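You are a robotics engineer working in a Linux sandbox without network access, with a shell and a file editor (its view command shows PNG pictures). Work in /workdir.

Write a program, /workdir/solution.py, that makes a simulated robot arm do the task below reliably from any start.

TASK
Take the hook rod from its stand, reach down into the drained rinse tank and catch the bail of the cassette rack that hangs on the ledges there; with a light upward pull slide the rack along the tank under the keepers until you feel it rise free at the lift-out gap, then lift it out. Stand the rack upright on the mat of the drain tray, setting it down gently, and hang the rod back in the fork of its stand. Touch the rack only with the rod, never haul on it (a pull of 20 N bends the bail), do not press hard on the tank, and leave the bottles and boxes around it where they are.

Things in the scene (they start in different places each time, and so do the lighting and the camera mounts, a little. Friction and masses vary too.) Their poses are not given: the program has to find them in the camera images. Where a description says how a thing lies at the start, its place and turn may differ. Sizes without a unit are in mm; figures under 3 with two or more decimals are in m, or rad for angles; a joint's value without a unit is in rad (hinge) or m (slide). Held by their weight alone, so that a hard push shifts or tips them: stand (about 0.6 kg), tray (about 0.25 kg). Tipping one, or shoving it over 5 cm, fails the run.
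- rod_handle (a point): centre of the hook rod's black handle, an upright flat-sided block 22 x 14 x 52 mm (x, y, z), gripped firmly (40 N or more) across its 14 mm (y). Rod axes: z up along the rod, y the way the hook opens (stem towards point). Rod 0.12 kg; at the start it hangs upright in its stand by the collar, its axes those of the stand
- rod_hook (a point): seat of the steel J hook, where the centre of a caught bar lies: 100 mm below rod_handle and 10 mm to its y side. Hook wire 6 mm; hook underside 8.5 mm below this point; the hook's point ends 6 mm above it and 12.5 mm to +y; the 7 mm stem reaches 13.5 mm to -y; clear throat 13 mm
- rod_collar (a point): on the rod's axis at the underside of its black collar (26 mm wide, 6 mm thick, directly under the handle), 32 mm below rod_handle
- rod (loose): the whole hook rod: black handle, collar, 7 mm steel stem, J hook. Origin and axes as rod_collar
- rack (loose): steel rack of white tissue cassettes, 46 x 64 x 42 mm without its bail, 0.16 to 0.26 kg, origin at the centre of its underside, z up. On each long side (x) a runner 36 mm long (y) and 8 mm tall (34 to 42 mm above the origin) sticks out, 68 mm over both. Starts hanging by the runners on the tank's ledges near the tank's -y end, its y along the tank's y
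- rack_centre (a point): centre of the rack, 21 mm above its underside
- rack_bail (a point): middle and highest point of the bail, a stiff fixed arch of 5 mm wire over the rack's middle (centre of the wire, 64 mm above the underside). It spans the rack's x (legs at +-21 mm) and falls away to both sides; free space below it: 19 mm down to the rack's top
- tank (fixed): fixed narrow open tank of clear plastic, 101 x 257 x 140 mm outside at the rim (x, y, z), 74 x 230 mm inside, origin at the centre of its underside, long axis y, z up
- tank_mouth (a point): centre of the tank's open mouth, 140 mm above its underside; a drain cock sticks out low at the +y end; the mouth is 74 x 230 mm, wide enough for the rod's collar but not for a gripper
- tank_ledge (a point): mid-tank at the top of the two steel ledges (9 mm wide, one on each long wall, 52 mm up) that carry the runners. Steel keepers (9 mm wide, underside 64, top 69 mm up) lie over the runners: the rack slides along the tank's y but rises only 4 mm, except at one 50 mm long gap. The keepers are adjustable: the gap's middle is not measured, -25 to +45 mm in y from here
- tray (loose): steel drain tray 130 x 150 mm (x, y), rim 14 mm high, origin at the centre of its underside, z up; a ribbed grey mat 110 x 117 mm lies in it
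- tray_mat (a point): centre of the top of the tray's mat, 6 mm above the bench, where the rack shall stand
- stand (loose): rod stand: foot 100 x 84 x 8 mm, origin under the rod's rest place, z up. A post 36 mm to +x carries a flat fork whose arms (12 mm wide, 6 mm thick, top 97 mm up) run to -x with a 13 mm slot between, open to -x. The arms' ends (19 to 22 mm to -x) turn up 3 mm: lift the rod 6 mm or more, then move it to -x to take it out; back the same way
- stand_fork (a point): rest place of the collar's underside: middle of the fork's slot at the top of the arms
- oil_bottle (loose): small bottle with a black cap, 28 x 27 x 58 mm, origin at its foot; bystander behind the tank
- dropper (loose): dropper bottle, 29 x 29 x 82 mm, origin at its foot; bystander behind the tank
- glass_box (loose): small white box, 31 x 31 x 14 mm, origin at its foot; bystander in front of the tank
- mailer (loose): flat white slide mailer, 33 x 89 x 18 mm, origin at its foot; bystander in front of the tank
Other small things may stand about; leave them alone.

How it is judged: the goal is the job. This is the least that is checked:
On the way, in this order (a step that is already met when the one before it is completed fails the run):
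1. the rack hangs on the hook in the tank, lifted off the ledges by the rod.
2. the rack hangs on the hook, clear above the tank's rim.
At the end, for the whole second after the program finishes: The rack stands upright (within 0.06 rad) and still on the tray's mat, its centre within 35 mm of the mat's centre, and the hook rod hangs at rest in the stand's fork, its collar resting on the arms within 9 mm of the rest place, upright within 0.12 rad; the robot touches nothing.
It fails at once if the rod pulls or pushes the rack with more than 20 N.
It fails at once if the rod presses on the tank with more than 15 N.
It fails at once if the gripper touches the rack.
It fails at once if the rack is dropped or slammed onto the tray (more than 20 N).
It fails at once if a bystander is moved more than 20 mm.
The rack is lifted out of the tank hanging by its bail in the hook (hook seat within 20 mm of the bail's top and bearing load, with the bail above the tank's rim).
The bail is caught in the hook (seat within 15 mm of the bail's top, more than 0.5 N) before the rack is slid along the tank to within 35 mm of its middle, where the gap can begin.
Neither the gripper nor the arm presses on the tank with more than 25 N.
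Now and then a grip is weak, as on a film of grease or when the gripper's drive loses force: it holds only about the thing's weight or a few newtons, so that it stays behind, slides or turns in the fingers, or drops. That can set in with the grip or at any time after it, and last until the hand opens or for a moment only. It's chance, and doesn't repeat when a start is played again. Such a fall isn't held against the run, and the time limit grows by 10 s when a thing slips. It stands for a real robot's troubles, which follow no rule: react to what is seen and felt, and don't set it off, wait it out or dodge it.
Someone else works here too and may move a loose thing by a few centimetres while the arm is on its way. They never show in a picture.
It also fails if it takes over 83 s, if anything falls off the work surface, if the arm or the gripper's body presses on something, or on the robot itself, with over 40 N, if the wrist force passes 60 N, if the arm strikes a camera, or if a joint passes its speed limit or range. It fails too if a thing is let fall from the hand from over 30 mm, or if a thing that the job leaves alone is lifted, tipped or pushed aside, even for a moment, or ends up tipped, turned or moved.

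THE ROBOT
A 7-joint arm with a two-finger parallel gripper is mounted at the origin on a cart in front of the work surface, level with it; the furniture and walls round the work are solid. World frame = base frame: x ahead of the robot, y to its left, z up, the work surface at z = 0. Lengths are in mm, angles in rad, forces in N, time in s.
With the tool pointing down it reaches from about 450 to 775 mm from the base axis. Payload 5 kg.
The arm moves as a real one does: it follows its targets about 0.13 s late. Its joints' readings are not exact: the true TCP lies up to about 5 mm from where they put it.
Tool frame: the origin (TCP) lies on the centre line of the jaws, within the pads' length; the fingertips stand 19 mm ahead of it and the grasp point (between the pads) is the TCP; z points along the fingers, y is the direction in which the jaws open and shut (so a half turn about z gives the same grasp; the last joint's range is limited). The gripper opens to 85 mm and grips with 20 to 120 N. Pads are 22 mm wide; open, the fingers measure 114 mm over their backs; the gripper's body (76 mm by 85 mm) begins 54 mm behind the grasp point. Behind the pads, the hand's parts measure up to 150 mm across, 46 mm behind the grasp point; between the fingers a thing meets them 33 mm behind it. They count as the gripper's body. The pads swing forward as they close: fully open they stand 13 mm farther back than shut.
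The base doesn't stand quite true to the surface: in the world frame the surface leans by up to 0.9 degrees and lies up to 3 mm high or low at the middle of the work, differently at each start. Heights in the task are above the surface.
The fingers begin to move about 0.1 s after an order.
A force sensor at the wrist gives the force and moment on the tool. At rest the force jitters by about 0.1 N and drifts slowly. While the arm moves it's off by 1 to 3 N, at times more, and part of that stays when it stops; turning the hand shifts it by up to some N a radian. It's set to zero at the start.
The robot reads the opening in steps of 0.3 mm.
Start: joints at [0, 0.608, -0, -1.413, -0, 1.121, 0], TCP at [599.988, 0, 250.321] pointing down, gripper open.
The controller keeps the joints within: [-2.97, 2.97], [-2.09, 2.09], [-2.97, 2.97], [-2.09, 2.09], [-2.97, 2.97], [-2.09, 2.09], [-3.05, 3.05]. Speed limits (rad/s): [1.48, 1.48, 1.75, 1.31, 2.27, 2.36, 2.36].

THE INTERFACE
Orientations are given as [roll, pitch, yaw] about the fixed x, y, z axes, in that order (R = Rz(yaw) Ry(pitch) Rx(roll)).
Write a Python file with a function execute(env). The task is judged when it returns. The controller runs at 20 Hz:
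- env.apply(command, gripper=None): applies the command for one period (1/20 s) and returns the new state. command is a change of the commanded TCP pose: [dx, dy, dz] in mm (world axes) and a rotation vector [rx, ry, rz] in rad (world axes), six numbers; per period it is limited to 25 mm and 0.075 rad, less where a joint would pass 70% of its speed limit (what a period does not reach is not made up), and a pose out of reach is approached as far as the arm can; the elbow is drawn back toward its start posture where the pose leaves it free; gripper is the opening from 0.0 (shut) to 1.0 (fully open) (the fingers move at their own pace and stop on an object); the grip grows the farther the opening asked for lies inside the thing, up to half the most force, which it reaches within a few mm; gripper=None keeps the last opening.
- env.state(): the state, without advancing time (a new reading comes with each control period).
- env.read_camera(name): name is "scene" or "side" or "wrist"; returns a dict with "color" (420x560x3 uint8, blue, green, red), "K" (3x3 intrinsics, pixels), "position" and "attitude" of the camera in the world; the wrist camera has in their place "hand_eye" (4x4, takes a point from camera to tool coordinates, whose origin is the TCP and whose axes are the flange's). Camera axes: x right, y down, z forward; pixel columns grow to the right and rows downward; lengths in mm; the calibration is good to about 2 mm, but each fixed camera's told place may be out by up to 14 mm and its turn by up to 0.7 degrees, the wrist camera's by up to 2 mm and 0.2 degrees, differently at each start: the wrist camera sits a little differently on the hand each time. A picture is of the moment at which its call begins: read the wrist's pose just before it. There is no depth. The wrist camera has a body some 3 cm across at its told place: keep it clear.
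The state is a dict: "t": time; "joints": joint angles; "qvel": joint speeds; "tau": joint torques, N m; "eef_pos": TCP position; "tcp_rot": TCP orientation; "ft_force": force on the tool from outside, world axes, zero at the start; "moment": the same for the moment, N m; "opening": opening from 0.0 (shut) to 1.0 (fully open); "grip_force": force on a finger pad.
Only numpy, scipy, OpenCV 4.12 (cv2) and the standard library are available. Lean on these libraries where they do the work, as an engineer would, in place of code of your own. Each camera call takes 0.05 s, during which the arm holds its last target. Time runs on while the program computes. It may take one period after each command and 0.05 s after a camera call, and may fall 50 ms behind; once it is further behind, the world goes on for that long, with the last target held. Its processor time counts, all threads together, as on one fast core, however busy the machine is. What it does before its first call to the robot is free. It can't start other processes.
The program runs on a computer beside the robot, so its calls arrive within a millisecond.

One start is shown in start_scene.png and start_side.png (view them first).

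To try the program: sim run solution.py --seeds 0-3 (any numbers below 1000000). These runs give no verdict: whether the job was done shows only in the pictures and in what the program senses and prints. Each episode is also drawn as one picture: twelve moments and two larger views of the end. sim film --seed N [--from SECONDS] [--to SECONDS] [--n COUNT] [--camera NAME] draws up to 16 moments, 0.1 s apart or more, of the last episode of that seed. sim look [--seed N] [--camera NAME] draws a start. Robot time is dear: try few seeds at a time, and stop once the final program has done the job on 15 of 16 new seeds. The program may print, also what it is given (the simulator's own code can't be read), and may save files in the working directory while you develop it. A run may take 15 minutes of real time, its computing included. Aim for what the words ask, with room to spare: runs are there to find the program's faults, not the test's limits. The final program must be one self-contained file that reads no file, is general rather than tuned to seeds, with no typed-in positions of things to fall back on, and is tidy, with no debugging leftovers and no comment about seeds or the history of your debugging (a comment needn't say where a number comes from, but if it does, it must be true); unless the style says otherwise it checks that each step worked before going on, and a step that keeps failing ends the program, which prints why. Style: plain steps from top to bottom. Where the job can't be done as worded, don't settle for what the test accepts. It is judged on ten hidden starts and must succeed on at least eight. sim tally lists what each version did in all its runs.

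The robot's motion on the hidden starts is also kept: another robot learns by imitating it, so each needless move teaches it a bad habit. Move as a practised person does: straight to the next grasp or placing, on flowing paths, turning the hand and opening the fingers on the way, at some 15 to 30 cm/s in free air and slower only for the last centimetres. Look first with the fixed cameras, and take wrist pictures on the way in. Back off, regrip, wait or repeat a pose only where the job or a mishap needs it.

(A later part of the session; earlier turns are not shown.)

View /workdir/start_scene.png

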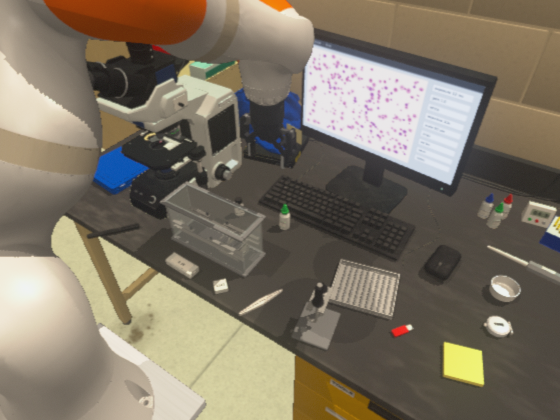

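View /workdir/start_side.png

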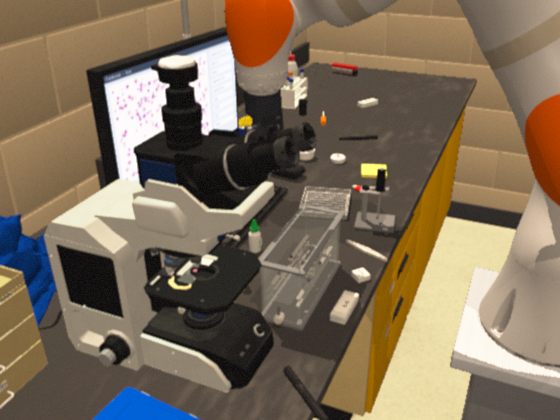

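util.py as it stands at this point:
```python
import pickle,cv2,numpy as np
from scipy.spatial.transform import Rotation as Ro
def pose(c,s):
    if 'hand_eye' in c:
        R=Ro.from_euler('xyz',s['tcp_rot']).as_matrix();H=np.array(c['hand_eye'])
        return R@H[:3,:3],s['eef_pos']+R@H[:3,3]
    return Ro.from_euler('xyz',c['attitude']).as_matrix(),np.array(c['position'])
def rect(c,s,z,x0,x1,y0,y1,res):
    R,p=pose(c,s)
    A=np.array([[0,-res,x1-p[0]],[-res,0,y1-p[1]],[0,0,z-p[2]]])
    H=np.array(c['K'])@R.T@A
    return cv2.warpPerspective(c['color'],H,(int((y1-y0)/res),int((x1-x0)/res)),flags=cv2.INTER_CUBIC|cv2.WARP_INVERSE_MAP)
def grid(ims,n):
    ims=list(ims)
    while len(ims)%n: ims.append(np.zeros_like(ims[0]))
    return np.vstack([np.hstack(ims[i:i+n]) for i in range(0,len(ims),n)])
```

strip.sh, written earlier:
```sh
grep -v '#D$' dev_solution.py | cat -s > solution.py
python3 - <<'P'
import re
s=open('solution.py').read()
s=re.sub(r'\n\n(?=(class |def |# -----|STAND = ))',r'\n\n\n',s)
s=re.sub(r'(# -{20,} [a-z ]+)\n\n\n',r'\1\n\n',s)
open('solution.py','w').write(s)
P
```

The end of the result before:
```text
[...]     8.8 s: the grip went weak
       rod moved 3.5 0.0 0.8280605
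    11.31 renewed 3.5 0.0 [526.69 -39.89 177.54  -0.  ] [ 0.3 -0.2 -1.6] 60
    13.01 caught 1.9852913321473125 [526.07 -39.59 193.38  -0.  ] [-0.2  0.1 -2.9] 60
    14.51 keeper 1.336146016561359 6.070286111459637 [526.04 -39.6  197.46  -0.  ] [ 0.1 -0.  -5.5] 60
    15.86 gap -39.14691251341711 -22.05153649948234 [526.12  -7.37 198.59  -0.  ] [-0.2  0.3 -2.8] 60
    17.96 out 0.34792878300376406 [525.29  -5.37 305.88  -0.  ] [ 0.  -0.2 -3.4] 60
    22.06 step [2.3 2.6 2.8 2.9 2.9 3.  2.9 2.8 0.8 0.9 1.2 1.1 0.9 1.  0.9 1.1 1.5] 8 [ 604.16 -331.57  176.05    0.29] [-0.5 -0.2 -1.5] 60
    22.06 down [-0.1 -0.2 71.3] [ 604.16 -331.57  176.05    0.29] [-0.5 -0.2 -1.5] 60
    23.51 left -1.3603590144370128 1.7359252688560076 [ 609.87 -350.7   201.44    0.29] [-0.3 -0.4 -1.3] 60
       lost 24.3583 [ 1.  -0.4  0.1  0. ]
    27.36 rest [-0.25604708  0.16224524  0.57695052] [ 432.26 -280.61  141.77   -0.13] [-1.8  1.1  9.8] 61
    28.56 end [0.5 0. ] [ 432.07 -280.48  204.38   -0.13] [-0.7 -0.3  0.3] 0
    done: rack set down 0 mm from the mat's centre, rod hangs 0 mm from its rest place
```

```bash
cd /workdir; sh strip.sh; grep -n -E '#D|say\(|seed' solution.py; awk 'length>125' solution.py; md5sum solution.py; sim run solution.py --seeds 100-105 | cut -c1-220
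```

```text
            step = np.linalg.solve(J.T @ (J * trust[:, None]) + prior, J.T @ (trust * r) + prior @ ((expected - pose) / unit))
5f408ff931f533d9b811a2836ca56d88  solution.py
seed 100: ran (26.91 s, 0.16 s of it while the program computed)
  peaks (forces smoothed over 0.04 s; joint_speed as a share of its limit): {'wrist_N': 8.64, 'joint_speed': 0.48}
  printed:
    done: rack set down 1 mm from the mat's centre, rod hangs 1 mm from its rest place
seed 101: ran (28.07 s, 0.12 s of it while the program computed)
  peaks (forces smoothed over 0.04 s; joint_speed as a share of its limit): {'wrist_N': 8.68, 'joint_speed': 0.41}
  printed:
    done: rack set down 0 mm from the mat's centre, rod hangs 1 mm from its rest place
seed 102: ran (27.11 s, 0.16 s of it while the program computed)
  peaks (forces smoothed over 0.04 s; joint_speed as a share of its limit): {'wrist_N': 6.93, 'joint_speed': 0.5}; upsets: ['tray was moved 26 mm at 2.0 s']
  printed:
    done: rack set down 0 mm from the mat's centre, rod hangs 0 mm from its rest place
seed 103: ran (25.96 s, 0.16 s of it while the program computed)
  peaks (forces smoothed over 0.04 s; joint_speed as a share of its limit): {'wrist_N': 11.1, 'joint_speed': 0.51}; upsets: ['tray was moved 18 mm at 1.6 s']
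  printed:
    done: rack set down 0 mm from the mat's centre, rod hangs 2 mm from its rest place
seed 104: ran (27.41 s, 0.16 s of it while the program computed)
  peaks (forces smoothed over 0.04 s; joint_speed as a share of its limit): {'wrist_N': 9.66, 'joint_speed': 0.49}
  printed:
    done: rack set down 0 mm from the mat's centre, rod hangs 1 mm from its rest place
seed 105: ran (27.32 s, 0.12 s of it while the program computed)
  peaks (forces smoothed over 0.04 s; joint_speed as a share of its limit): {'wrist_N': 8.72, 'joint_speed': 0.52}; upsets: ['tray was moved 29 mm at 2.5 s']
  printed:
    done: rack set down 0 mm from the mat's centre, rod hangs 1 mm from its rest place
seed 100 drawn, picture: /workdir/pics/film_58_100.png
seed 101 drawn, picture: /workdir/pics/film_58_101.png
seed 102 drawn, picture: /workdir/pics/film_58_102.png
seed 103 drawn, picture: /workdir/pics/film_58_103.png
seed 104 drawn, picture: /workdir/pics/film_58_104.png
seed 105 drawn, picture: /workdir/pics/film_58_105.png
6 run
```

```bash
cd /workdir; cat > ends.py <<'E'
import sys,glob,cv2,numpy as np
from util import grid
o=[]
for s in sys.argv[1:]:
    f=sorted(glob.glob(f'pics/film_*_{s}.png'),key=lambda f:int(f.split('_')[1]))[-1];im=cv2.imread(f)
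    t=np.hstack([cv2.resize(im[540:650,720+300:870+300],(409,300),interpolation=cv2.INTER_CUBIC),im[760:1060,170:430],cv2.resize(im[820:970,880:1030],(300,300),interpolation=cv2.INTER_CUBIC)])
    t=cv2.convertScaleAbs(t,alpha=1.5);cv2.putText(t,s,(5,20),0,.7,(0,255,255),2);o.append(t)
cv2.imwrite('t.png',grid(o,2))
E
python3 ends.py 100 101 102 103 104 105; sim film --seed 101 --from 9 --to 22 --n 16 --camera wrist
```

View /workdir/t.png

```text
picture: /workdir/pics/part_0_101.png
```

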